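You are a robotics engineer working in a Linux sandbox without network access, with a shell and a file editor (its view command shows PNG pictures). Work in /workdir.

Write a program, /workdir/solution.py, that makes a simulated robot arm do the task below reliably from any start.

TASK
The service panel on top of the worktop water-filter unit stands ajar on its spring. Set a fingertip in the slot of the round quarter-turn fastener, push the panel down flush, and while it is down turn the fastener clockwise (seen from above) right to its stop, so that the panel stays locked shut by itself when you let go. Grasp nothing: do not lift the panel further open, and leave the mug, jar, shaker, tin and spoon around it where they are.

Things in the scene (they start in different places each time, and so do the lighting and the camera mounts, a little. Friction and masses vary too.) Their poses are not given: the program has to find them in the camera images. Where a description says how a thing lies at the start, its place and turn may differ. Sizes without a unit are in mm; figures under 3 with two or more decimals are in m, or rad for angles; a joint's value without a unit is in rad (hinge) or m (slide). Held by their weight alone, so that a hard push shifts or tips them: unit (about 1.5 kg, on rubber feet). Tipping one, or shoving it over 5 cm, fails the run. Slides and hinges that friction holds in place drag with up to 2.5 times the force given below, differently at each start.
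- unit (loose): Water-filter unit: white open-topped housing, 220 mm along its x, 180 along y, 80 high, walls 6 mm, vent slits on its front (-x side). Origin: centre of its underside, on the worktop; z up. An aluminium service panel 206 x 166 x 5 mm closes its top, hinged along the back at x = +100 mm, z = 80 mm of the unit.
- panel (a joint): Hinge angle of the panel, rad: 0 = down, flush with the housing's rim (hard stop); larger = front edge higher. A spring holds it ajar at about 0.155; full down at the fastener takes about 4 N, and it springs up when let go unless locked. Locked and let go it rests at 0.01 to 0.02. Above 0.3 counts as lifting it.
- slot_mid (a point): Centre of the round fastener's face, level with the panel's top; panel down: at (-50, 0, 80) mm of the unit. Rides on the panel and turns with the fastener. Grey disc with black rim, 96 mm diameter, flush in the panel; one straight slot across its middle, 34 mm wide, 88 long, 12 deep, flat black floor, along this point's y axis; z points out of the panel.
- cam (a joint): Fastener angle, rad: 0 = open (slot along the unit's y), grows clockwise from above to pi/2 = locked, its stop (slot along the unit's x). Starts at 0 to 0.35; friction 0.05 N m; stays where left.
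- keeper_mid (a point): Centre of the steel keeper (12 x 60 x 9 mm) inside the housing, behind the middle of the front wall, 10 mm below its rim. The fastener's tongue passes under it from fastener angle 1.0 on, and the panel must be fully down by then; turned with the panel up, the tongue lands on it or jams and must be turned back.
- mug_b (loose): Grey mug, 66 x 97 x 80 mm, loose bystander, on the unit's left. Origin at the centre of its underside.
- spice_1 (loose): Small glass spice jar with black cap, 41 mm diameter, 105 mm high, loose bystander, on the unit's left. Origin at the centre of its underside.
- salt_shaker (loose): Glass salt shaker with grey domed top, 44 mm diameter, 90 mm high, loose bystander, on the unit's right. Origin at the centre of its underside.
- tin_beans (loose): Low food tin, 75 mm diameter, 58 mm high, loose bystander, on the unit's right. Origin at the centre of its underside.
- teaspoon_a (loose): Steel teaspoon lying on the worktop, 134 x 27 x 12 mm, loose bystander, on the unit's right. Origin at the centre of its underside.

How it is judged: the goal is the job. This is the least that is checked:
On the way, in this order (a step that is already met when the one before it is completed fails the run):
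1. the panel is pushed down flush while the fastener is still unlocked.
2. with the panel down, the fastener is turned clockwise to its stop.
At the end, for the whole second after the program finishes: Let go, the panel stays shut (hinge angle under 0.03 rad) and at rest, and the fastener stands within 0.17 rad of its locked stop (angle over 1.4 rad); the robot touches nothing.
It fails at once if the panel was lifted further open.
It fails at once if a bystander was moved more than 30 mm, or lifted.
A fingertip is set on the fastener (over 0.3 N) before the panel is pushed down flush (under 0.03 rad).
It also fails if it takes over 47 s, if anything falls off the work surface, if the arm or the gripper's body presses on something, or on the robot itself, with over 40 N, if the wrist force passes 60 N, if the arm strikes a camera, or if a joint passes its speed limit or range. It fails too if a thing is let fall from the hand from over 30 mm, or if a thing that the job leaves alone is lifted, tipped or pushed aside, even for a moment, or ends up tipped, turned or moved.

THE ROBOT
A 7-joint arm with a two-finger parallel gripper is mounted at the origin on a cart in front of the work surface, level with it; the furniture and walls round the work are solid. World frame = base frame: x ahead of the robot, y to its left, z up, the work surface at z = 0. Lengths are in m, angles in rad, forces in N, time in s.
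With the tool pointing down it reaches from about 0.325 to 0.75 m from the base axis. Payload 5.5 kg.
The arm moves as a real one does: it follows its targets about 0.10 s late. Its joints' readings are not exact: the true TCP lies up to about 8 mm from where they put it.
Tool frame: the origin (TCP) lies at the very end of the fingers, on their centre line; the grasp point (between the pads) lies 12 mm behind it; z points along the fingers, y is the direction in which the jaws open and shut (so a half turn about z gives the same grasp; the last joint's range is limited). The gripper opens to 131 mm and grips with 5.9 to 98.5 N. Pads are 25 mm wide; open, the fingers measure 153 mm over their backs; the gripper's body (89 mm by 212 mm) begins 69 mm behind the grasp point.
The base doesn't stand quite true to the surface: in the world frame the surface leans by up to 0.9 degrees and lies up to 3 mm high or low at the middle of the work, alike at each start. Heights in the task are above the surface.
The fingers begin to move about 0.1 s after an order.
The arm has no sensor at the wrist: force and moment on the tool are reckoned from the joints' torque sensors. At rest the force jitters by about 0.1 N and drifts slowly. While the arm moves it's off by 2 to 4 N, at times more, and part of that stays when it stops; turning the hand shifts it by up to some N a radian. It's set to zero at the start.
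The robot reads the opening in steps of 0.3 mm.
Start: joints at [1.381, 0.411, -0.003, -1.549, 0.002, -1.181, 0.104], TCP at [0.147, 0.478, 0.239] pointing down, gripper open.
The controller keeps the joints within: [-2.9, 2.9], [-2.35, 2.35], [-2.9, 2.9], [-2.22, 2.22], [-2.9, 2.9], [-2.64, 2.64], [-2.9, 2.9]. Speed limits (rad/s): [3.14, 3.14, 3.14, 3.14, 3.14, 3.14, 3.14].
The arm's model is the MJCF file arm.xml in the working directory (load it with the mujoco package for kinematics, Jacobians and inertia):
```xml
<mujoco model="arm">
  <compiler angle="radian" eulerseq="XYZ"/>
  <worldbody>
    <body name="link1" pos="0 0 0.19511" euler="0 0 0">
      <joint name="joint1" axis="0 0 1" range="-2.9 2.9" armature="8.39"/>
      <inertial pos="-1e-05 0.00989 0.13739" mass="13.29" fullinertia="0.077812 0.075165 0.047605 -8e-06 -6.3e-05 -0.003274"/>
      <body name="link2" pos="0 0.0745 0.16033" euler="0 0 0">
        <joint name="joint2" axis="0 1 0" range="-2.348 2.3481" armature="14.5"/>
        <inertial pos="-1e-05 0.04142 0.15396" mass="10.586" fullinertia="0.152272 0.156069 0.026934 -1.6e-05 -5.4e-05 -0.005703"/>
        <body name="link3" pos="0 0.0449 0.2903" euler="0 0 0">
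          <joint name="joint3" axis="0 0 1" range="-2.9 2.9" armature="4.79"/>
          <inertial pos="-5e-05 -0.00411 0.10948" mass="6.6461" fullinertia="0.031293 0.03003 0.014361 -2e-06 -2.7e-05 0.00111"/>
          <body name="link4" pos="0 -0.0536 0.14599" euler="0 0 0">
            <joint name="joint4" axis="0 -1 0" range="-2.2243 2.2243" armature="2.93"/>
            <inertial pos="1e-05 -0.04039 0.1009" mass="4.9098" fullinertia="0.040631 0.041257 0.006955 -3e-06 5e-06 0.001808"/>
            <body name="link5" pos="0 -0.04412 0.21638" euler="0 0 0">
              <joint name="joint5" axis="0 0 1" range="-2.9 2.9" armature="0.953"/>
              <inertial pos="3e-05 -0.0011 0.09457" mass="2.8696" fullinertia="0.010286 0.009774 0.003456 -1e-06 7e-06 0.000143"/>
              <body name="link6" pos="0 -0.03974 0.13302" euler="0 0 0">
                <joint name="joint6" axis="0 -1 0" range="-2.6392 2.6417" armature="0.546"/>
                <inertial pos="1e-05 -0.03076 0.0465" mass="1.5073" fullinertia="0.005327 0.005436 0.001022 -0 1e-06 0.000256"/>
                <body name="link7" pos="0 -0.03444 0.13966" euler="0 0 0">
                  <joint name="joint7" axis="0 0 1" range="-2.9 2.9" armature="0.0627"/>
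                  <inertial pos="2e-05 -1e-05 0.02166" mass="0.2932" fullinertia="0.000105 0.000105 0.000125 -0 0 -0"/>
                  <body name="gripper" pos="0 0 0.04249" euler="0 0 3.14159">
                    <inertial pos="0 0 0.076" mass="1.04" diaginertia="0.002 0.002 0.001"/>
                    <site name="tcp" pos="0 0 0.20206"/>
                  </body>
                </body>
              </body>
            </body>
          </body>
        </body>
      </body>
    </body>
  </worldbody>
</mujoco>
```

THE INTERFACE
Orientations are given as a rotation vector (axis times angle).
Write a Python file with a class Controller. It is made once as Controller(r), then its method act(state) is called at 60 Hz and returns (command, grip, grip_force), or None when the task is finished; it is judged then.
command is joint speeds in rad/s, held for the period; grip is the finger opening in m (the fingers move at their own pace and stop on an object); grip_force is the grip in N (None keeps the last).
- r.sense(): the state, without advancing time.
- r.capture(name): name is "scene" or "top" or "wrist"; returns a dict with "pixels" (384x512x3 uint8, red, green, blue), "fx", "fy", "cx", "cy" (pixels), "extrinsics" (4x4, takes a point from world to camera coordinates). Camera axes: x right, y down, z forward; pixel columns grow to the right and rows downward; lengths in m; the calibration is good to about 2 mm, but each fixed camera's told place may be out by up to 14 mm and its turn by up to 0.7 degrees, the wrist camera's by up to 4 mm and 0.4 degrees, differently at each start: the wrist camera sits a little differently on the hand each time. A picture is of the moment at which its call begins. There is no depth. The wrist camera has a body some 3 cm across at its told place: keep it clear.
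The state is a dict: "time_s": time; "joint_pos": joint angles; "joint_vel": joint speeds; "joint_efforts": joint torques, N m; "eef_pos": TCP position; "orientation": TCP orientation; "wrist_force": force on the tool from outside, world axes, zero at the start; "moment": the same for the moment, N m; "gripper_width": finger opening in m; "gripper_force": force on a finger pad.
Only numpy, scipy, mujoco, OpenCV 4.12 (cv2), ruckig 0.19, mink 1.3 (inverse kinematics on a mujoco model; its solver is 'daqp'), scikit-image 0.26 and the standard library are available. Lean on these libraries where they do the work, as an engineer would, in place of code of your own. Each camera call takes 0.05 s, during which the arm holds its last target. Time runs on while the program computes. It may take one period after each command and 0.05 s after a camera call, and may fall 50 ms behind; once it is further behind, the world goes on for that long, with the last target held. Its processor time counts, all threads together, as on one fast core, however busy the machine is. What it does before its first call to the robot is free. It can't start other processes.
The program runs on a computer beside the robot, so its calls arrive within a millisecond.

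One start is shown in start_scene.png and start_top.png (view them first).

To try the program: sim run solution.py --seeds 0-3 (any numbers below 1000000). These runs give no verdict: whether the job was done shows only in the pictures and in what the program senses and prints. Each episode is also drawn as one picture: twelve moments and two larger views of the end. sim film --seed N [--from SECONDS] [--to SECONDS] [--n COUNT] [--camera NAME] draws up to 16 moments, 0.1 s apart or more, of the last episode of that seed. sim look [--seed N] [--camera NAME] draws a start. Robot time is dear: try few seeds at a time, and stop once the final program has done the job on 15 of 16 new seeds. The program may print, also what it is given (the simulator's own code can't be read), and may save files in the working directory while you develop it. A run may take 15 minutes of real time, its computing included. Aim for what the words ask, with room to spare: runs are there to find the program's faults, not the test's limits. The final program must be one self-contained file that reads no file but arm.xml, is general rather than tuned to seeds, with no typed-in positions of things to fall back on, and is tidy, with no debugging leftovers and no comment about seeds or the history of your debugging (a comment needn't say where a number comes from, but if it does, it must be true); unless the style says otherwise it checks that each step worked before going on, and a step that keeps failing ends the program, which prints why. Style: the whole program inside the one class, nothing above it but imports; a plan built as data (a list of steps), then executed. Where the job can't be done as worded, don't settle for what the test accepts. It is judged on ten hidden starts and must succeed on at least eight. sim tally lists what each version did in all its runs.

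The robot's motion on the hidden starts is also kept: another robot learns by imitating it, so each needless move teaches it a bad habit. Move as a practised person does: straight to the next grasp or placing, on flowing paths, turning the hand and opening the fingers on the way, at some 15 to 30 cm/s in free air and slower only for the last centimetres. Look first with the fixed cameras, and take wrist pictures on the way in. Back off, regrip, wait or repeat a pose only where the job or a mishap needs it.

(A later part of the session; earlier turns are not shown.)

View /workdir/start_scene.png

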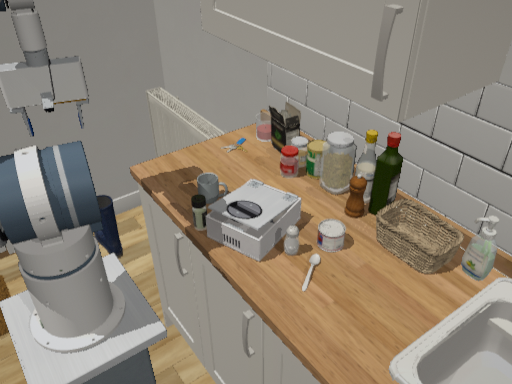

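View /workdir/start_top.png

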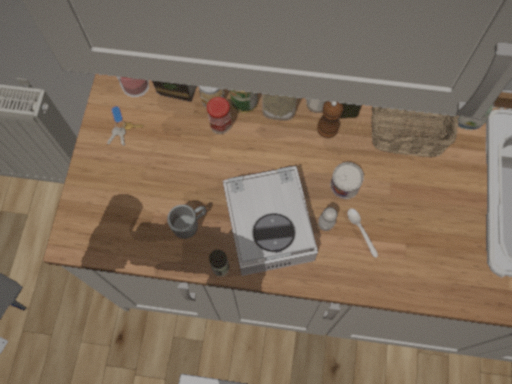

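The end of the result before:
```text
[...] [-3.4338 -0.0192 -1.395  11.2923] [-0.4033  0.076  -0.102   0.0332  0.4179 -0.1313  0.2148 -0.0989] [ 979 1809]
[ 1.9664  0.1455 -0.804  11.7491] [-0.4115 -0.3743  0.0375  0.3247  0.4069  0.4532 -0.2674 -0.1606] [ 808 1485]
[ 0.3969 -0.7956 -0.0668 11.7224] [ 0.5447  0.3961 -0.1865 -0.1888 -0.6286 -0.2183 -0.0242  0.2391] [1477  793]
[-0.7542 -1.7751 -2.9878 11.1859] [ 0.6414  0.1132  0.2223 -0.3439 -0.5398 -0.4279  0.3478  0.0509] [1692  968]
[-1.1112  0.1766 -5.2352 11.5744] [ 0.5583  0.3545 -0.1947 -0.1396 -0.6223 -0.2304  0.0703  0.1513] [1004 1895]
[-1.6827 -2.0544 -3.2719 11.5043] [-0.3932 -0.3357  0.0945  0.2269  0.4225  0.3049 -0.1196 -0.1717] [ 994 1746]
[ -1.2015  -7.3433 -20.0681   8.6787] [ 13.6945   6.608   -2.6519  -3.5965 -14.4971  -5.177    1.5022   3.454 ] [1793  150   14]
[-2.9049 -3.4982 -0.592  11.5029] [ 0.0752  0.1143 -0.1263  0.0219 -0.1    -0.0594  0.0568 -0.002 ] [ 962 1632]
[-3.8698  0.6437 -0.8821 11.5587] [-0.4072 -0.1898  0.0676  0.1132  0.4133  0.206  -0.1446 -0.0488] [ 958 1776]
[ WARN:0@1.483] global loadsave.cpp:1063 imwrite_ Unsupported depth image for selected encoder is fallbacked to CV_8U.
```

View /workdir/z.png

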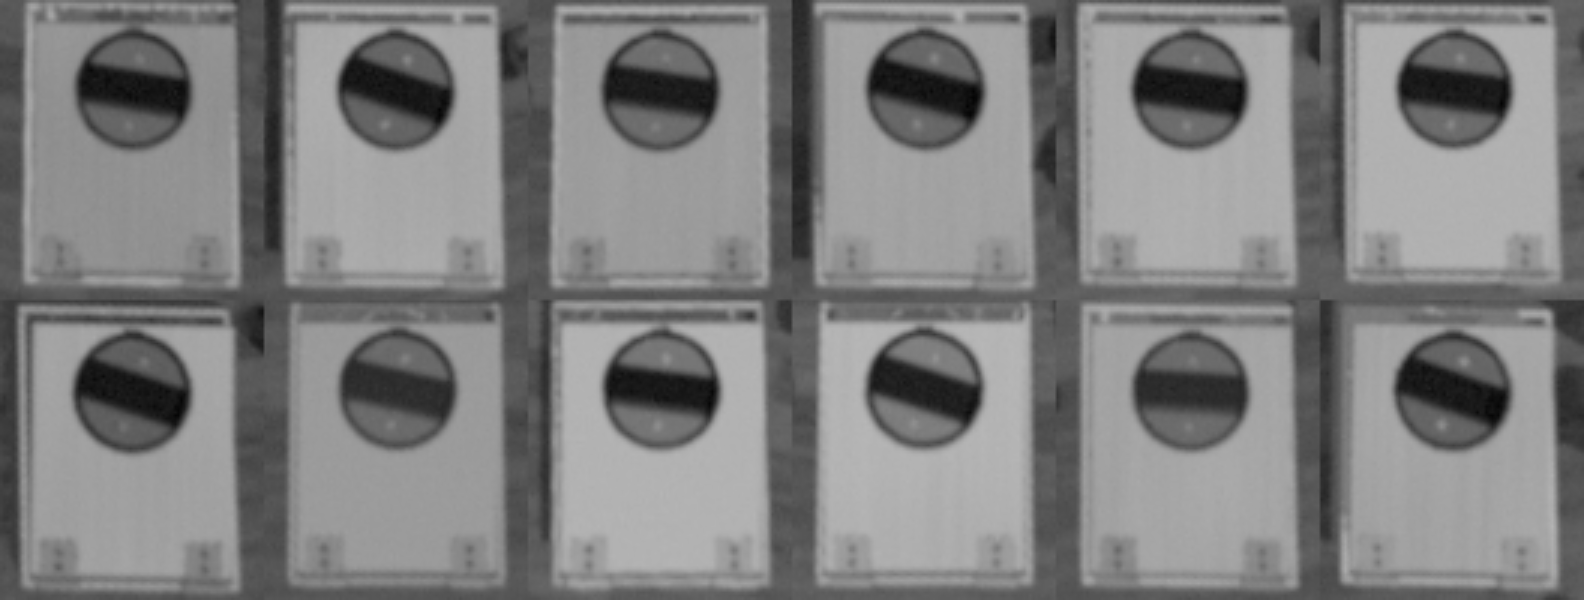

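```bash
cd /workdir; cat > v3.py <<'E'
import pickle,glob,cv2,numpy as np
D=[pickle.load(open(f,'rb')) for f in sorted(glob.glob('data/start_*'))]
rows=[]
for d in D[6:]:
    im=d['wrist']['pixels']
    a=np.hstack([im[200:275,135:195],im[200:275,378:445]])
    rows.append(cv2.resize(a[...,::-1],None,fx=5,fy=5,interpolation=0))
cv2.imwrite('z.png',np.vstack([np.hstack(rows[i*3:i*3+3]) for i in range(2)]))
print(D[9]['wrist']['pixels'][230,378:440:2])
E
python v3.py
```

View /workdir/z.png

```text
[[ 83  80  73]
 [ 92  89  82]
 [172 168 162]
 [185 181 173]
 [185 180 175]
 [ 98  95  87]
 [ 98  95  87]
 [ 98  94  87]
 [ 42  47  64]
 [ 43  56  91]
 [ 41  47  67]
 [ 42  53  82]
 [ 42  50  73]
 [ 41  50  77]
 [ 44  50  74]
 [ 45  55  84]
 [ 41  47  66]
 [ 44  57  92]
 [ 43  47  65]
 [ 47  61  98]
 [ 45  48  67]
 [ 47  57  89]
 [ 45  50  72]
 [ 45  46  65]
 [ 46  46  64]
 [ 62  63  69]
 [ 80  78  75]
 [ 79  76  74]
 [ 80  77  74]
 [ 80  76  74]
 [ 81  77  74]]
```

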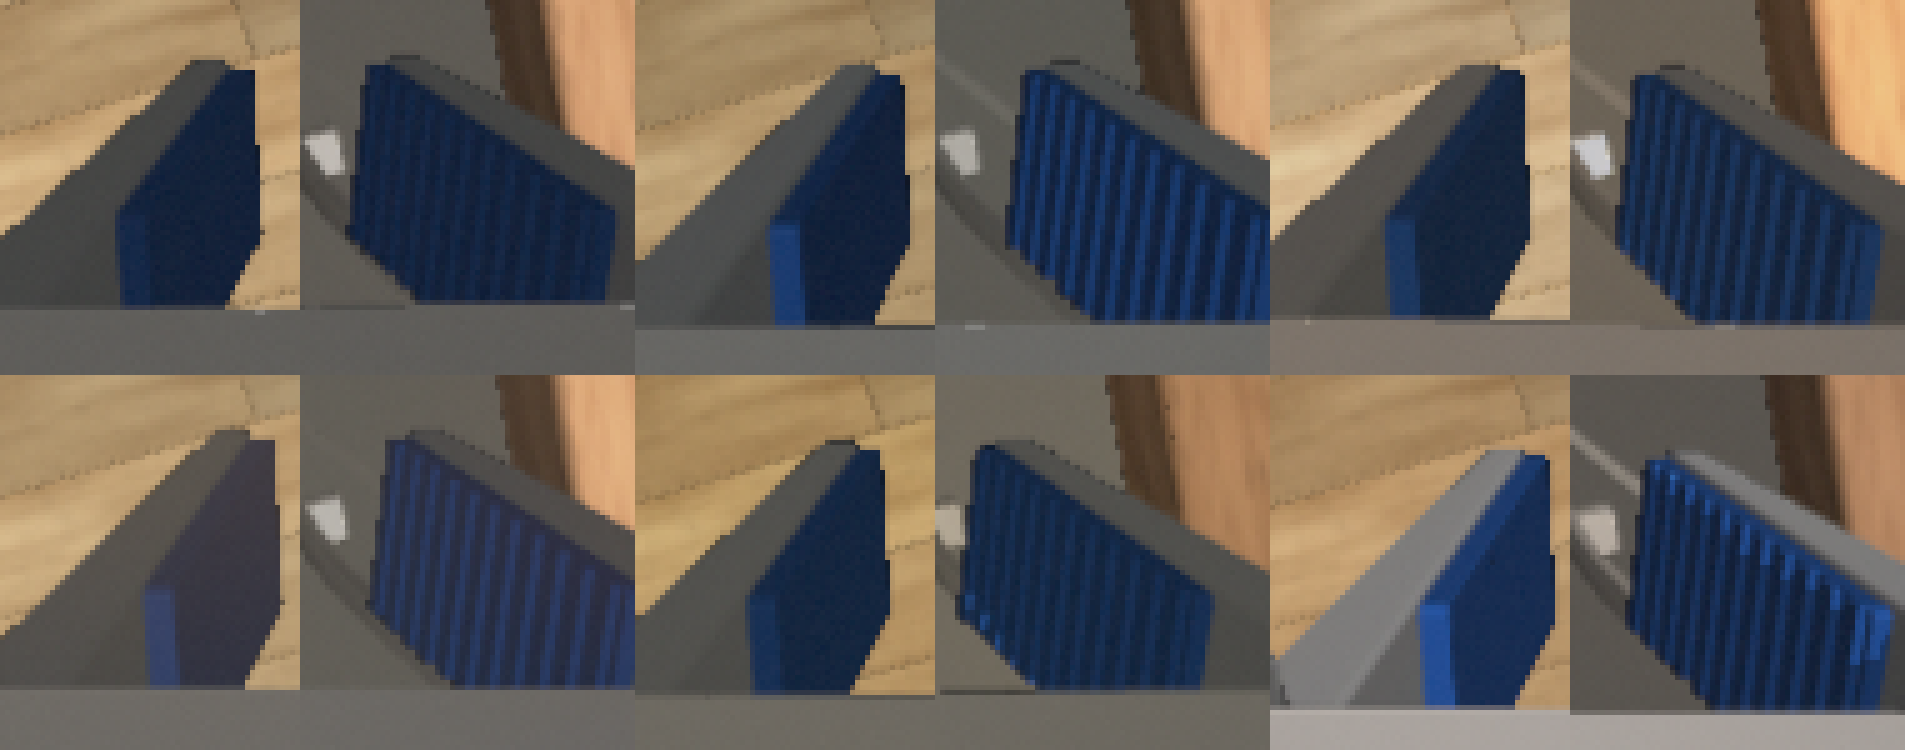

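```bash
cd /workdir; cat > probe2.py <<'E'
import pickle,time,cv2,mink,mujoco,ruckig,numpy as np
from scipy.spatial.transform import Rotation as R
E
sed -n '/^def proj/,/^def cal/p' p1.py | head -n -1 >> probe2.py
cat >> probe2.py <<'E'
class Controller:
    def __init__(s,r):
        s.r=r; s.model=mujoco.MjModel.from_xml_path('arm.xml'); s.cfg=mink.Configuration(s.model)
        s.task=mink.FrameTask('tcp','site',1.,.5); s.post=mink.PostureTask(s.model,[0,0,.05,0,0,0,0])
        s.otg=ruckig.Ruckig(4,1/60); s.i=ruckig.InputParameter(4); s.o=ruckig.OutputParameter(4)
        s.log=[];s.pics=[];s.g=s.run()
    def act(s,st):
        s.st=st; c=next(s.g,None); s.log.append((st,s.cfg.q.copy(),list(s.i.current_position)))
        if c is None: pickle.dump((s.log,s.pics),open('data/hov_%d.pkl'%time.time_ns(),'wb'))
        return c
    def move(s,t,vm,vend=0):
        s.i.target_position=list(t); s.i.target_velocity=[0,0,vend,0]
        s.i.max_velocity=[vm,vm,vm,1.5]; s.i.max_acceleration=[.7,.7,.7,4]; s.i.max_jerk=[4,4,4,25]
        while True:
            res=s.otg.update(s.i,s.o); s.o.pass_to_input(s.i); p=s.i.current_position
            Rm=R.from_euler('ZX',[p[3],np.pi]).as_matrix()
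            s.task.set_target(mink.SE3.from_rotation_and_translation(mink.SO3.from_matrix(Rm),np.array(p[:3])))
            v=mink.solve_ik(s.cfg,[s.task,s.post],1/60,'daqp',1e-6); s.cfg.integrate_inplace(v,1/60)
            yield v,.045,20
            if res!=ruckig.Result.Working: return
    def pic(s): s.pics.append((s.r.sense(),s.r.capture('wrist')))
    def run(s):
        st=s.st; s.cfg.update(st['joint_pos']); s.post.set_target(st['joint_pos'])
        Rm=R.from_rotvec(st['orientation']).as_matrix()
        s.i.current_position=[*st['eef_pos'],np.arctan2(Rm[1,0],Rm[0,0])]
        s.pic(); o=find(s.r.capture('top')); p=o[2]; an=(o[3]+np.pi/2)%np.pi-np.pi/2
        s.pics.append((p,an,o[5]))
        yield from s.move([*(p+[0,0,.065]),an],.25,-.06)
        s.pic()
        yield from s.move([*(p+[0,0,.035]),an],.06,-.04)
        s.pic()
        yield from s.move([*(p+[0,0,.025]),an],.04)
        for k in range(30): yield np.zeros(7),.045,20
        s.pic()
        yield from s.move([*(p+[0,0,.025]),an-1.5],.04)
        for k in range(30): yield np.zeros(7),.045,20
        s.pic()
E
sim run probe2.py --seeds 0-2; cat > v4.py <<'E'
import pickle,glob,cv2,numpy as np
import matplotlib; matplotlib.use('Agg'); import matplotlib.pyplot as plt
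E
python v4.py; ls pics
```

```text
seed 0: ran (7.38 s)
  peaks (forces smoothed over 0.04 s; joint_speed as a share of its limit): {'wrist_N': 1.61, 'joint_speed': 0.48}
seed 1: ran (6.93 s)
  peaks (forces smoothed over 0.04 s; joint_speed as a share of its limit): {'wrist_N': 1.63, 'joint_speed': 0.48}
seed 2: ran (7.35 s)
  peaks (forces smoothed over 0.04 s; joint_speed as a share of its limit): {'wrist_N': 1.62, 'joint_speed': 0.48}
seed 0 drawn, picture: /workdir/pics/film_15_0.png
seed 1 drawn, picture: /workdir/pics/film_15_1.png
seed 2 drawn, picture: /workdir/pics/film_15_2.png
3 run
film_15_0.png
film_15_1.png
film_15_2.png
Traceback (most recent call last):
  File "/workdir/v4.py", line 2, in <module>
    import matplotlib; matplotlib.use('Agg'); import matplotlib.pyplot as plt
    ^^^^^^^^^^^^^^^^^
ModuleNotFoundError: No module named 'matplotlib'
```

```bash
cd /workdir; cat > v4.py <<'E'
import pickle,glob,cv2,numpy as np
np.set_printoptions(precision=3,suppress=True,linewidth=220)
D=[pickle.load(open(f,'rb')) for f in sorted(glob.glob('data/hov_*'))]
cv2.imwrite('z.png',np.vstack([np.hstack([p[1]['pixels'][:290,:,::-1] for p in d[1][2:]]) for d in D]))
L=D[0][0]
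for k in range(1,len(L),6):
    s,q,p=L[k]; dt=s['time_s']-L[k-1][0]['time_s']
    print('%.2f'%s['time_s'],np.array(p)*[1e3,1e3,1e3,1],(s['eef_pos']-p[:3])*1e3,'v%.3f'%(np.linalg.norm(s['eef_pos']-L[k-1][0]['eef_pos'])/dt),s['wrist_force'],s['moment'],'%.3f'%s['joint_efforts'][6],'%.4f'%s['gripper_width'])
print(L[-1][0]['joint_pos']-L[-1][1],L[-1][1])
E
python v4.py
```

View /workdir/z.png

View /workdir/pics/film_15_1.png

```text
0.12 [145.098 474.869 236.107   1.273] [0.022 0.013 0.048] v0.000 [ 0.059 -0.079  0.063] [-0.    -0.013  0.001] 0.037 0.1310
0.22 [146.654 473.314 234.622   1.264] [-1.264  2.72   2.322] v0.026 [ 0.048  0.221 -1.009] [-0.082  0.036  0.026] 0.821 0.1302
0.32 [153.41  466.557 231.076   1.222] [-7.865  9.87   5.654] v0.029 [0.165 2.394 0.857] [0.11  0.038 0.017] 0.863 0.1129
0.42 [167.119 452.932 227.397   1.149] [-15.345  17.395   5.567] v0.149 [-2.1    3.547  0.003] [0.136 0.125 0.217] 0.987 0.0904
0.52 [187.532 434.391 223.718   1.066] [-22.031  22.517   5.273] v0.227 [-2.71   1.364  0.155] [0.079 0.128 0.154] 0.751 0.0668
0.62 [211.889 414.568 220.04    0.983] [-25.971  24.242   5.759] v0.300 [-0.349  0.289 -0.463] [-0.028  0.06  -0.004] 0.673 0.0487
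0.72 [236.889 394.736 216.361   0.9  ] [-26.286  24.285   6.204] v0.326 [-1.401  0.639 -1.039] [-0.06   0.1    0.128] 0.851 0.0455
0.82 [261.889 374.903 212.682   0.817] [-25.758  24.153   6.29 ] v0.324 [-0.166  2.834 -0.873] [0.011 0.055 0.204] 0.927 0.0449
0.92 [286.889 355.07  209.003   0.734] [-25.407  24.035   6.286] v0.324 [-2.516  1.159  0.337] [0.03  0.026 0.194] 0.884 0.0449
1.02 [311.889 335.237 205.324   0.651] [-25.078  24.059   7.076] v0.322 [-1.036 -0.83  -0.105] [-0.045  0.016 -0.008] 0.712 0.0449
1.12 [336.889 315.405 201.646   0.567] [-24.235  24.744   9.654] v0.321 [-1.092  1.005  0.271] [0.007 0.045 0.111] 0.855 0.0449
1.22 [361.889 295.572 197.967   0.484] [-25.706  22.649   8.55 ] v0.327 [-2.441 -0.146  0.822] [-0.024 -0.005  0.066] 0.845 0.0449
1.32 [386.889 275.739 194.288   0.401] [-26.245  21.948   7.953] v0.320 [-2.967 -0.727  1.011] [-0.026  0.006 -0.006] 0.722 0.0449
1.42 [411.889 255.906 190.609   0.318] [-26.004  22.078   8.061] v0.322 [-3.335  1.114 -0.561] [-0.003  0.125  0.129] 0.918 0.0449
1.52 [436.701 236.074 186.93    0.235] [-25.304  22.455   8.038] v0.323 [-3.156 -0.346  0.332] [-0.038  0.059 -0.004] 0.732 0.0449
1.62 [458.86  216.757 183.252   0.152] [-21.624  22.53    7.988] v0.319 [-3.353  2.109  0.336] [0.04  0.015 0.131] 0.940 0.0449
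1.72 [474.891 201.109 179.573   0.073] [-15.312  18.239   7.615] v0.284 [-4.092  0.306 -0.334] [-0.045  0.07   0.015] 0.846 0.0449
1.82 [483.922 192.078 175.894   0.019] [-7.755 10.649  7.223] v0.201 [-4.978 -0.89   0.439] [-0.117  0.023 -0.111] 0.624 0.0449
1.92 [486.804 189.196 171.795   0.001] [-1.633  3.367  7.501] v0.099 [-4.173 -1.093  0.985] [-0.153 -0.028 -0.115] 0.524 0.0449
2.07 [487.    189.    165.991   0.   ] [2.364 1.883 6.767] v0.054 [-4.762 -0.645 -1.966] [ 0.015  0.194 -0.186] 0.441 0.0449
2.17 [487.    189.    159.991   0.   ] [ 4.804  2.772 10.157] v0.050 [-5.628  0.898 -0.998] [ 0.04   0.266 -0.073] 0.633 0.0449
2.27 [487.    189.    153.991   0.   ] [ 5.101  3.048 10.202] v0.076 [-4.654  1.509 -0.143] [ 0.042  0.15  -0.011] 0.665 0.0449
2.37 [487.    189.    147.991   0.   ] [4.086 2.21  8.977] v0.068 [-4.642  0.768 -0.775] [ 0.009  0.169 -0.028] 0.542 0.0449
2.47 [487.    189.    142.081   0.   ] [3.969 1.77  8.529] v0.061 [-5.534  0.116 -0.565] [-0.003  0.185 -0.111] 0.455 0.0449
2.57 [487.    189.    137.603   0.   ] [3.858 1.48  6.982] v0.058 [-4.02   0.558 -0.405] [ 0.003  0.104 -0.061] 0.599 0.0449
2.72 [487.    189.    133.603   0.   ] [3.518 1.239 5.442] v0.016 [-5.307  1.621 -0.818] [0.022 0.216 0.013] 0.663 0.0449
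2.82 [487.    189.    129.747   0.   ] [4.265 1.659 6.562] v0.039 [-4.708  1.501 -0.559] [0.039 0.166 0.014] 0.612 0.0449
2.92 [487.    189.    128.043   0.   ] [3.79  1.414 4.14 ] v0.040 [-5.873  0.274 -1.189] [ 0.007  0.224 -0.122] 0.446 0.0449
3.02 [487. 189. 128.   0.] [3.495 0.956 1.89 ] v0.011 [-5.107  0.695  0.604] [-0.039  0.052 -0.055] 0.433 0.0449
3.12 [487. 189. 128.   0.] [3.958 0.646 2.066] v0.006 [-4.839  1.396  0.591] [ 0.003  0.088 -0.009] 0.581 0.0449
3.22 [487. 189. 128.   0.] [3.898 0.484 1.936] v0.001 [-4.876  1.439  0.422] [0.005 0.084 0.006] 0.579 0.0449
3.32 [487. 189. 128.   0.] [3.962 0.496 2.004] v0.002 [-5.129  1.287  0.364] [ 0.005  0.094 -0.02 ] 0.550 0.0449
3.42 [487. 189. 128.   0.] [3.974 0.526 2.014] v0.002 [-5.363  1.58   0.503] [ 0.016  0.091 -0.004] 0.507 0.0449
3.57 [487.    189.    128.     -0.001] [3.97  0.51  2.007] v0.001 [-4.732  1.911 -0.131] [0.035 0.116 0.041] 0.455 0.0449
3.67 [487.    189.    128.     -0.014] [3.94  0.49  1.973] v0.001 [-4.884  1.966  0.041] [0.022 0.109 0.044] 0.856 0.0449
3.77 [487.    189.    128.     -0.062] [3.962 0.5   2.006] v0.001 [-5.393  3.656 -2.135] [0.131 0.295 0.166] 1.108 0.0449
3.87 [487.   189.   128.    -0.15] [3.961 0.492 1.991] v0.001 [-5.653  1.383  0.348] [ 0.006  0.105 -0.048] 0.988 0.0449
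3.97 [487.    189.    128.     -0.276] [3.956 0.502 1.986] v0.001 [-5.816  1.346 -0.613] [ 0.029  0.176 -0.102] 1.097 0.0449
4.07 [487.    189.    128.     -0.424] [3.964 0.498 1.998] v0.000 [-5.141  3.584 -0.728] [0.104 0.185 0.025] 1.197 0.0449
4.17 [487.    189.    128.     -0.574] [3.954 0.502 1.993] v0.001 [-6.297  2.741  0.36 ] [ 0.027  0.135 -0.164] 0.961 0.0449
4.27 [487.    189.    128.     -0.724] [3.955 0.496 1.989] v0.000 [-6.889  3.517  0.092] [ 0.067  0.162 -0.244] 0.916 0.0449
4.37 [487.    189.    128.     -0.874] [3.958 0.497 1.994] v0.000 [-6.99   3.385 -0.277] [ 0.089  0.204 -0.35 ] 0.816 0.0449
4.47 [487.    189.    128.     -1.024] [3.947 0.494 1.985] v0.001 [-7.418  3.702 -0.328] [ 0.088  0.196 -0.447] 0.707 0.0449
4.57 [487.    189.    128.     -1.173] [3.954 0.496 1.989] v0.001 [-5.409  4.947 -0.467] [ 0.138  0.148 -0.334] 0.770 0.0449
4.67 [487.   189.   128.    -1.31] [3.955 0.502 1.994] v0.001 [-6.168  7.144 -0.654] [ 0.202  0.171 -0.45 ] 0.561 0.0449
4.77 [487.    189.    128.     -1.412] [3.955 0.492 1.996] v0.000 [-6.577  6.741  1.15 ] [ 0.039  0.174 -0.571] 0.157 0.0449
4.87 [487.    189.    128.     -1.474] [3.954 0.5   1.987] v0.001 [-5.892  5.892  0.598] [ 0.065  0.165 -0.556] 0.222 0.0449
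4.97 [487.    189.    128.     -1.497] [3.955 0.487 1.987] v0.001 [-5.442  5.236 -0.645] [ 0.153  0.13  -0.538] -0.004 0.0449
5.07 [487.  189.  128.   -1.5] [3.956 0.488 1.982] v0.001 [-5.922  7.05   0.194] [ 0.135  0.164 -0.619] -0.015 0.0449
5.17 [487.  189.  128.   -1.5] [3.944 0.499 1.985] v0.001 [-5.564  8.083  1.592] [ 0.04   0.172 -0.598] 0.035 0.0449
5.27 [487.  189.  128.   -1.5] [3.947 0.498 1.989] v0.001 [-5.556  8.382  1.564] [ 0.063  0.167 -0.606] 0.076 0.0449
5.37 [487.  189.  128.   -1.5] [3.956 0.498 1.987] v0.000 [-5.535  8.323  1.696] [ 0.055  0.179 -0.605] -0.055 0.0449
5.47 [487.  189.  128.   -1.5] [3.946 0.504 1.981] v0.001 [-5.604  8.244  1.652] [ 0.039  0.18  -0.606] 0.096 0.0449
5.57 [487.  189.  128.   -1.5] [3.948 0.511 1.986] v0.001 [-5.555  8.262  1.735] [ 0.044  0.177 -0.602] 0.087 0.0449
[ 0.     0.    -0.002  0.007 -0.002 -0.     0.   ] [ 0.472  0.581 -0.002 -1.628  0.002 -0.933  1.97 ]
```

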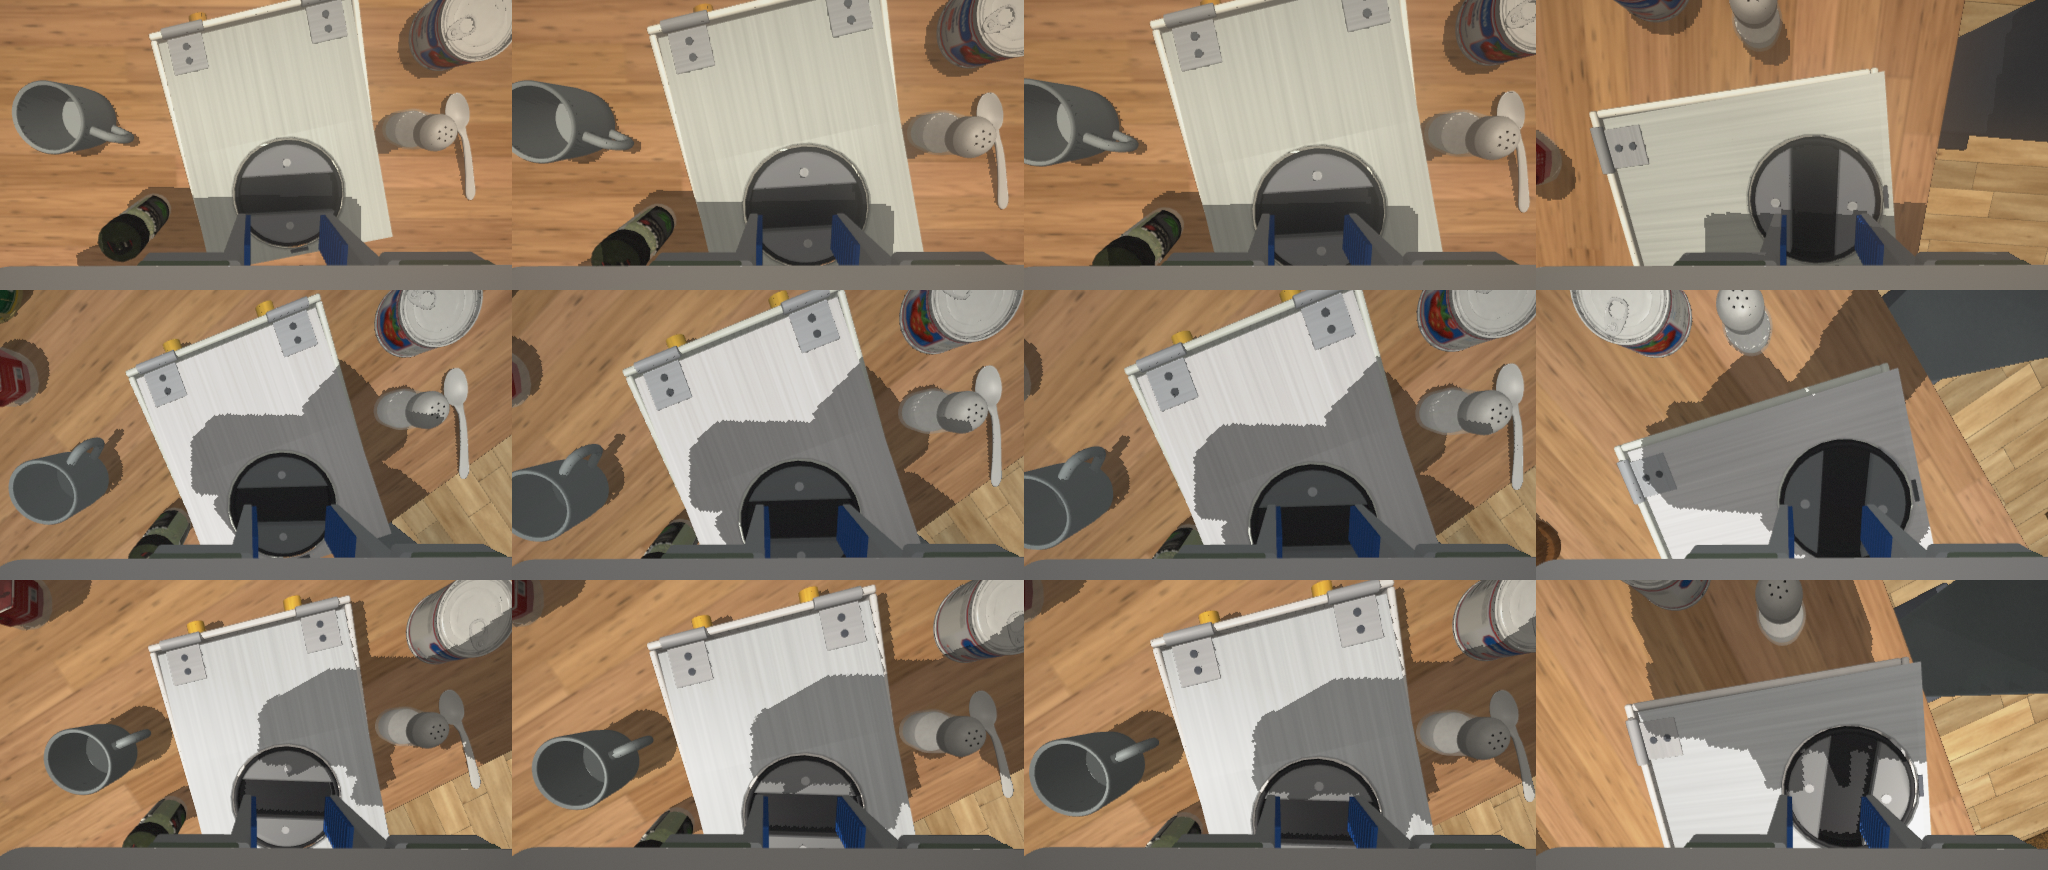

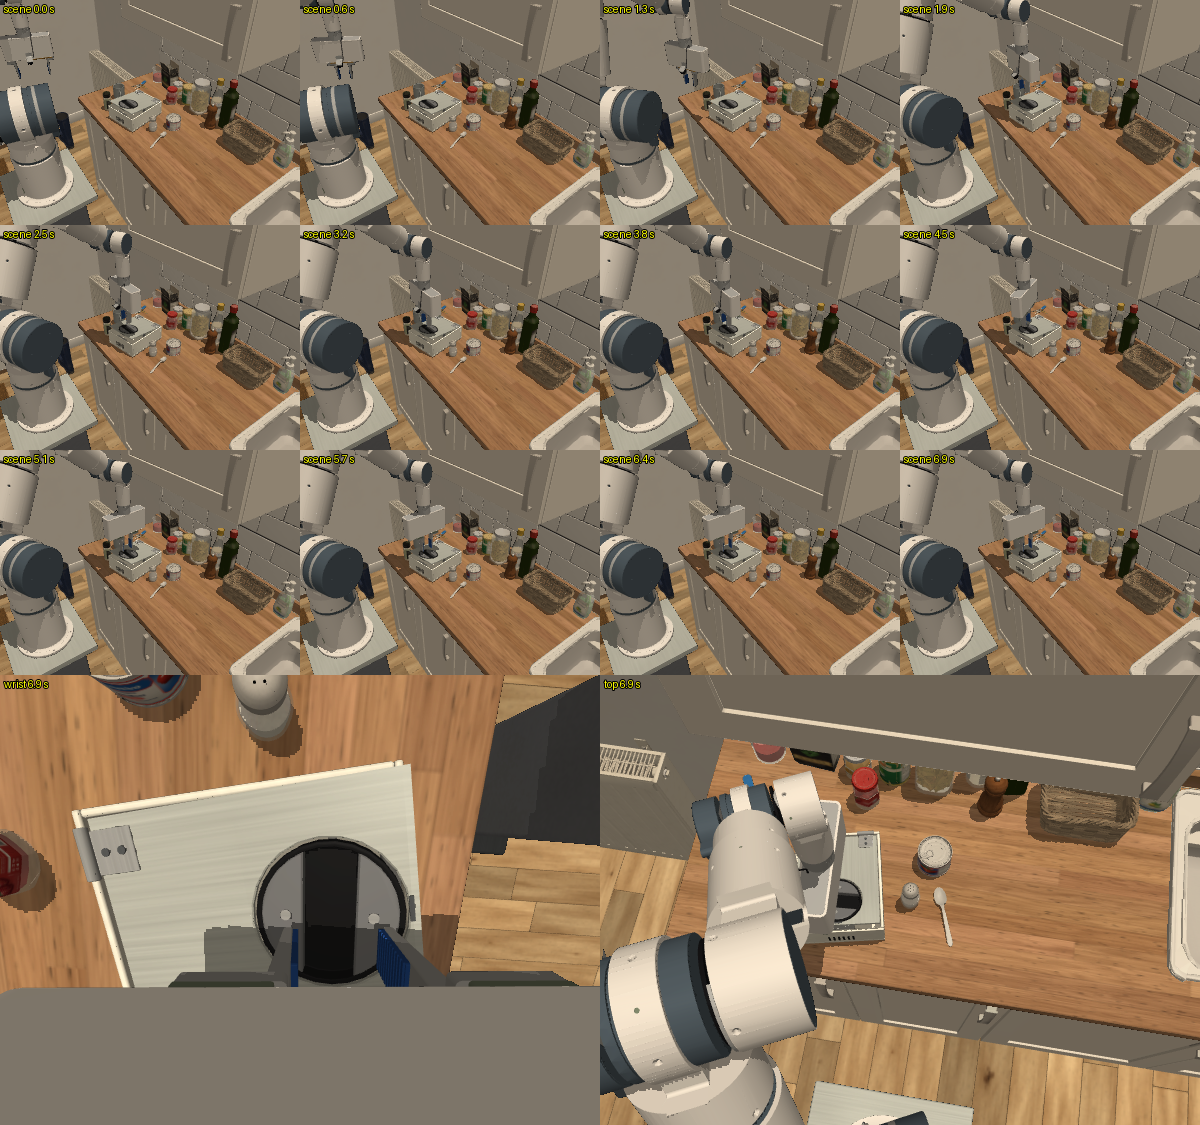

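```bash
cd /workdir; cat > v5.py <<'E'
import pickle,glob,cv2,numpy as np
np.set_printoptions(precision=4,suppress=True,linewidth=220)
D=[pickle.load(open(f,'rb')) for f in sorted(glob.glob('data/hov_*'))]
g=lambda im:cv2.resize((255*(im[125:275,205:365,::-1]/255.)**.6).astype(np.uint8),None,fx=4,fy=4,interpolation=cv2.INTER_CUBIC)
cv2.imwrite('z.png',np.vstack([np.hstack([g(d[1][k][1]['pixels']) for d in D]) for k in(2,5)]))
for d in D:
  print(d[1][0][0]['time_s'],d[1][0][0]['joint_pos'])
  for s,q,p in d[0][:40:4]+d[0][-1:]: print('%.2f'%s['time_s'],s['joint_pos'],s['joint_pos']-q)
  print([(round(s['joint_pos'][6],2),round(s['moment'][2],2)) for s,q,p in d[0][-140::8]])
E
python v5.py | sed 's/np.float64//g'
```

View /workdir/z.png

```text
0.0 [ 1.3805  0.4115 -0.0022 -1.5558  0.0027 -1.1811  0.1039]
0.00 [ 1.3805  0.4115 -0.0022 -1.5558  0.0027 -1.1811  0.1039] [-0.0013  0.0057  0.      0.0091  0.0018 -0.0102 -0.0019]
0.17 [ 1.3804  0.4108 -0.002  -1.5565  0.0027 -1.1797  0.1039] [-0.0005  0.0052  0.0002  0.0099  0.0018 -0.0101 -0.0034]
0.23 [ 1.3805  0.4068 -0.0024 -1.5596  0.0027 -1.1735  0.1051] [ 0.0041  0.0023 -0.0002  0.0137  0.0017 -0.0097 -0.0095]
0.30 [ 1.3803  0.4043 -0.002  -1.5637  0.0027 -1.1679  0.1106] [ 0.0146  0.0037  0.0002  0.0231  0.0018 -0.0137 -0.0207]
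0.37 [ 1.3753  0.4021 -0.0014 -1.5734  0.0026 -1.1596  0.1233] [ 0.0281  0.0093  0.0008  0.0329  0.0017 -0.0172 -0.033 ]
0.43 [ 1.3612  0.3974 -0.0017 -1.5898  0.0015 -1.1489  0.1438] [ 0.0407  0.0152  0.0005  0.0405  0.0006 -0.0198 -0.0388]
0.50 [ 1.339   0.3887 -0.0017 -1.6113  0.0014 -1.1368  0.1679] [ 0.0533  0.0176  0.0005  0.0435  0.0005 -0.021  -0.0354]
0.57 [ 1.3091  0.3776 -0.0019 -1.6352  0.0013 -1.1237  0.1902] [ 0.0637  0.0158  0.0003  0.0413  0.0005 -0.0205 -0.0281]
0.63 [ 1.2718  0.3667 -0.0022 -1.6582  0.0013 -1.1111  0.208 ] [ 0.0698  0.0115  0.      0.036   0.0004 -0.019  -0.0223]
0.70 [ 1.2298  0.358  -0.0023 -1.6782  0.0012 -1.0994  0.2221] [ 0.0723  0.0073 -0.0001  0.0307  0.0004 -0.0174 -0.0191]
5.58 [ 0.4724  0.5811 -0.0038 -1.6213 -0.0001 -0.9329  1.9696] [ 0.0001  0.0003 -0.0016  0.0068 -0.0016 -0.0001  0.    ]
[((0.47), (0.01)), ((0.47), (-0.0)), ((0.47), (0.02)), ((0.47), (0.04)), ((0.5), (0.12)), ((0.59), (0.03)), ((0.74), (0.02)), ((0.94), (-0.29)), ((1.14), (-0.38)), ((1.34), (-0.45)), ((1.54), (-0.52)), ((1.73), (-0.48)), ((1.87), (-0.56)), ((1.95), (-0.65)), ((1.97), (-0.58)), ((1.97), (-0.61)), ((1.97), (-0.61)), ((1.97), (-0.59))]
0.0 [ 1.3805  0.4115 -0.0022 -1.5558  0.0027 -1.1811  0.1039]
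0.00 [ 1.3805  0.4115 -0.0022 -1.5558  0.0027 -1.1811  0.1039] [-0.0013  0.0057  0.      0.0091  0.0018 -0.0102 -0.0019]
0.17 [ 1.3804  0.4108 -0.002  -1.5565  0.0027 -1.1797  0.1039] [-0.0005  0.0052  0.0002  0.0099  0.0018 -0.0101 -0.0035]
0.23 [ 1.3805  0.4068 -0.0024 -1.5596  0.0027 -1.1735  0.1051] [ 0.0041  0.0024 -0.0002  0.0134  0.0017 -0.0093 -0.0095]
0.30 [ 1.3802  0.4043 -0.002  -1.5636  0.0027 -1.1681  0.1106] [ 0.0146  0.0043  0.0002  0.0221  0.0018 -0.0122 -0.0207]
0.37 [ 1.3753  0.4019 -0.0014 -1.5728  0.0027 -1.1607  0.1233] [ 0.0281  0.0102  0.0008  0.0315  0.0017 -0.0151 -0.0347]
0.43 [ 1.3612  0.3966 -0.0017 -1.5882  0.0015 -1.1514  0.1448] [ 0.0403  0.0167  0.0005  0.04    0.0006 -0.0179 -0.0464]
0.50 [ 1.3393  0.3872 -0.0017 -1.6091  0.0014 -1.1404  0.1737] [ 0.0507  0.0227  0.0005  0.0482  0.0005 -0.0207 -0.0517]
0.57 [ 1.3104  0.374  -0.0019 -1.635   0.0013 -1.1275  0.206 ] [ 0.058   0.0267  0.0003  0.0541  0.0005 -0.0223 -0.0507]
0.63 [ 1.276   0.3577 -0.0022 -1.665   0.0013 -1.1137  0.2379] [ 0.0621  0.0277 -0.      0.0556  0.0005 -0.0227 -0.0478]
0.70 [ 1.2385  0.3399 -0.0024 -1.6965  0.0013 -1.0997  0.2681] [ 0.0649  0.0256 -0.0002  0.053   0.0005 -0.0219 -0.0449]
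6.03 [ 0.1396  0.5607 -0.0039 -1.6589 -0.     -0.9156  2.335 ] [ 0.      0.0003 -0.0017  0.0068 -0.0015 -0.      0.    ]
[((0.84), (-0.42)), ((0.84), (-0.46)), ((0.84), (-0.45)), ((0.84), (-0.45)), ((0.86), (-0.55)), ((0.95), (-0.51)), ((1.11), (-0.57)), ((1.3), (-0.61)), ((1.5), (-0.61)), ((1.7), (-0.59)), ((1.9), (-0.6)), ((2.09), (-0.71)), ((2.24), (-0.55)), ((2.31), (-0.61)), ((2.33), (-0.59)), ((2.33), (-0.59)), ((2.33), (-0.59)), ((2.33), (-0.59))]
0.0 [ 1.3805  0.4115 -0.0022 -1.5558  0.0027 -1.181   0.1039]
0.00 [ 1.3805  0.4115 -0.0022 -1.5558  0.0027 -1.181   0.1039] [-0.0013  0.0057  0.      0.009   0.0017 -0.0102 -0.0019]
0.17 [ 1.3804  0.4108 -0.0021 -1.5564  0.0028 -1.1797  0.1039] [-0.0005  0.0052  0.0001  0.0099  0.0018 -0.0101 -0.0034]
0.23 [ 1.3805  0.4068 -0.0024 -1.5596  0.0026 -1.1736  0.1051] [ 0.0041  0.0024 -0.0002  0.0134  0.0017 -0.0093 -0.0095]
0.30 [ 1.3803  0.4043 -0.002  -1.5636  0.0027 -1.1682  0.1106] [ 0.0146  0.0043  0.0002  0.0221  0.0018 -0.0123 -0.0207]
0.37 [ 1.3753  0.4019 -0.0014 -1.5728  0.0027 -1.1607  0.1233] [ 0.0281  0.0101  0.0008  0.0316  0.0017 -0.0153 -0.0343]
0.43 [ 1.3612  0.3966 -0.0017 -1.5883  0.0015 -1.1512  0.1446] [ 0.04    0.0168  0.0005  0.0403  0.0006 -0.0181 -0.044 ]
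0.50 [ 1.3393  0.3873 -0.0017 -1.6093  0.0014 -1.1401  0.1719] [ 0.0498  0.0229  0.0005  0.0487  0.0005 -0.0209 -0.0466]
0.57 [ 1.3107  0.374  -0.0019 -1.6355  0.0013 -1.1271  0.2011] [ 0.0565  0.0273  0.0003  0.055   0.0005 -0.0228 -0.0442]
0.63 [ 1.2771  0.3574 -0.0022 -1.666   0.0012 -1.113   0.229 ] [ 0.0604  0.0284 -0.      0.0567  0.0004 -0.0232 -0.0408]
0.70 [ 1.2405  0.3392 -0.0024 -1.6983  0.0012 -1.0987  0.2548] [ 0.0632  0.0264 -0.0002  0.0542  0.0004 -0.0224 -0.0378]
6.00 [ 0.1629  0.5287 -0.004  -1.7173 -0.     -0.8893  2.1836] [ 0.0001  0.0003 -0.0018  0.0068 -0.0015 -0.0001  0.    ]
[((0.68), (0.05)), ((0.68), (0.0)), ((0.68), (-0.02)), ((0.68), (-0.0)), ((0.71), (-0.12)), ((0.8), (-0.04)), ((0.96), (-0.05)), ((1.15), (-0.06)), ((1.35), (-0.08)), ((1.55), (0.03)), ((1.75), (-0.13)), ((1.94), (0.05)), ((2.08), (0.0)), ((2.16), (-0.0)), ((2.18), (0.07)), ((2.18), (0.05)), ((2.18), (0.06)), ((2.18), (0.06))]
```

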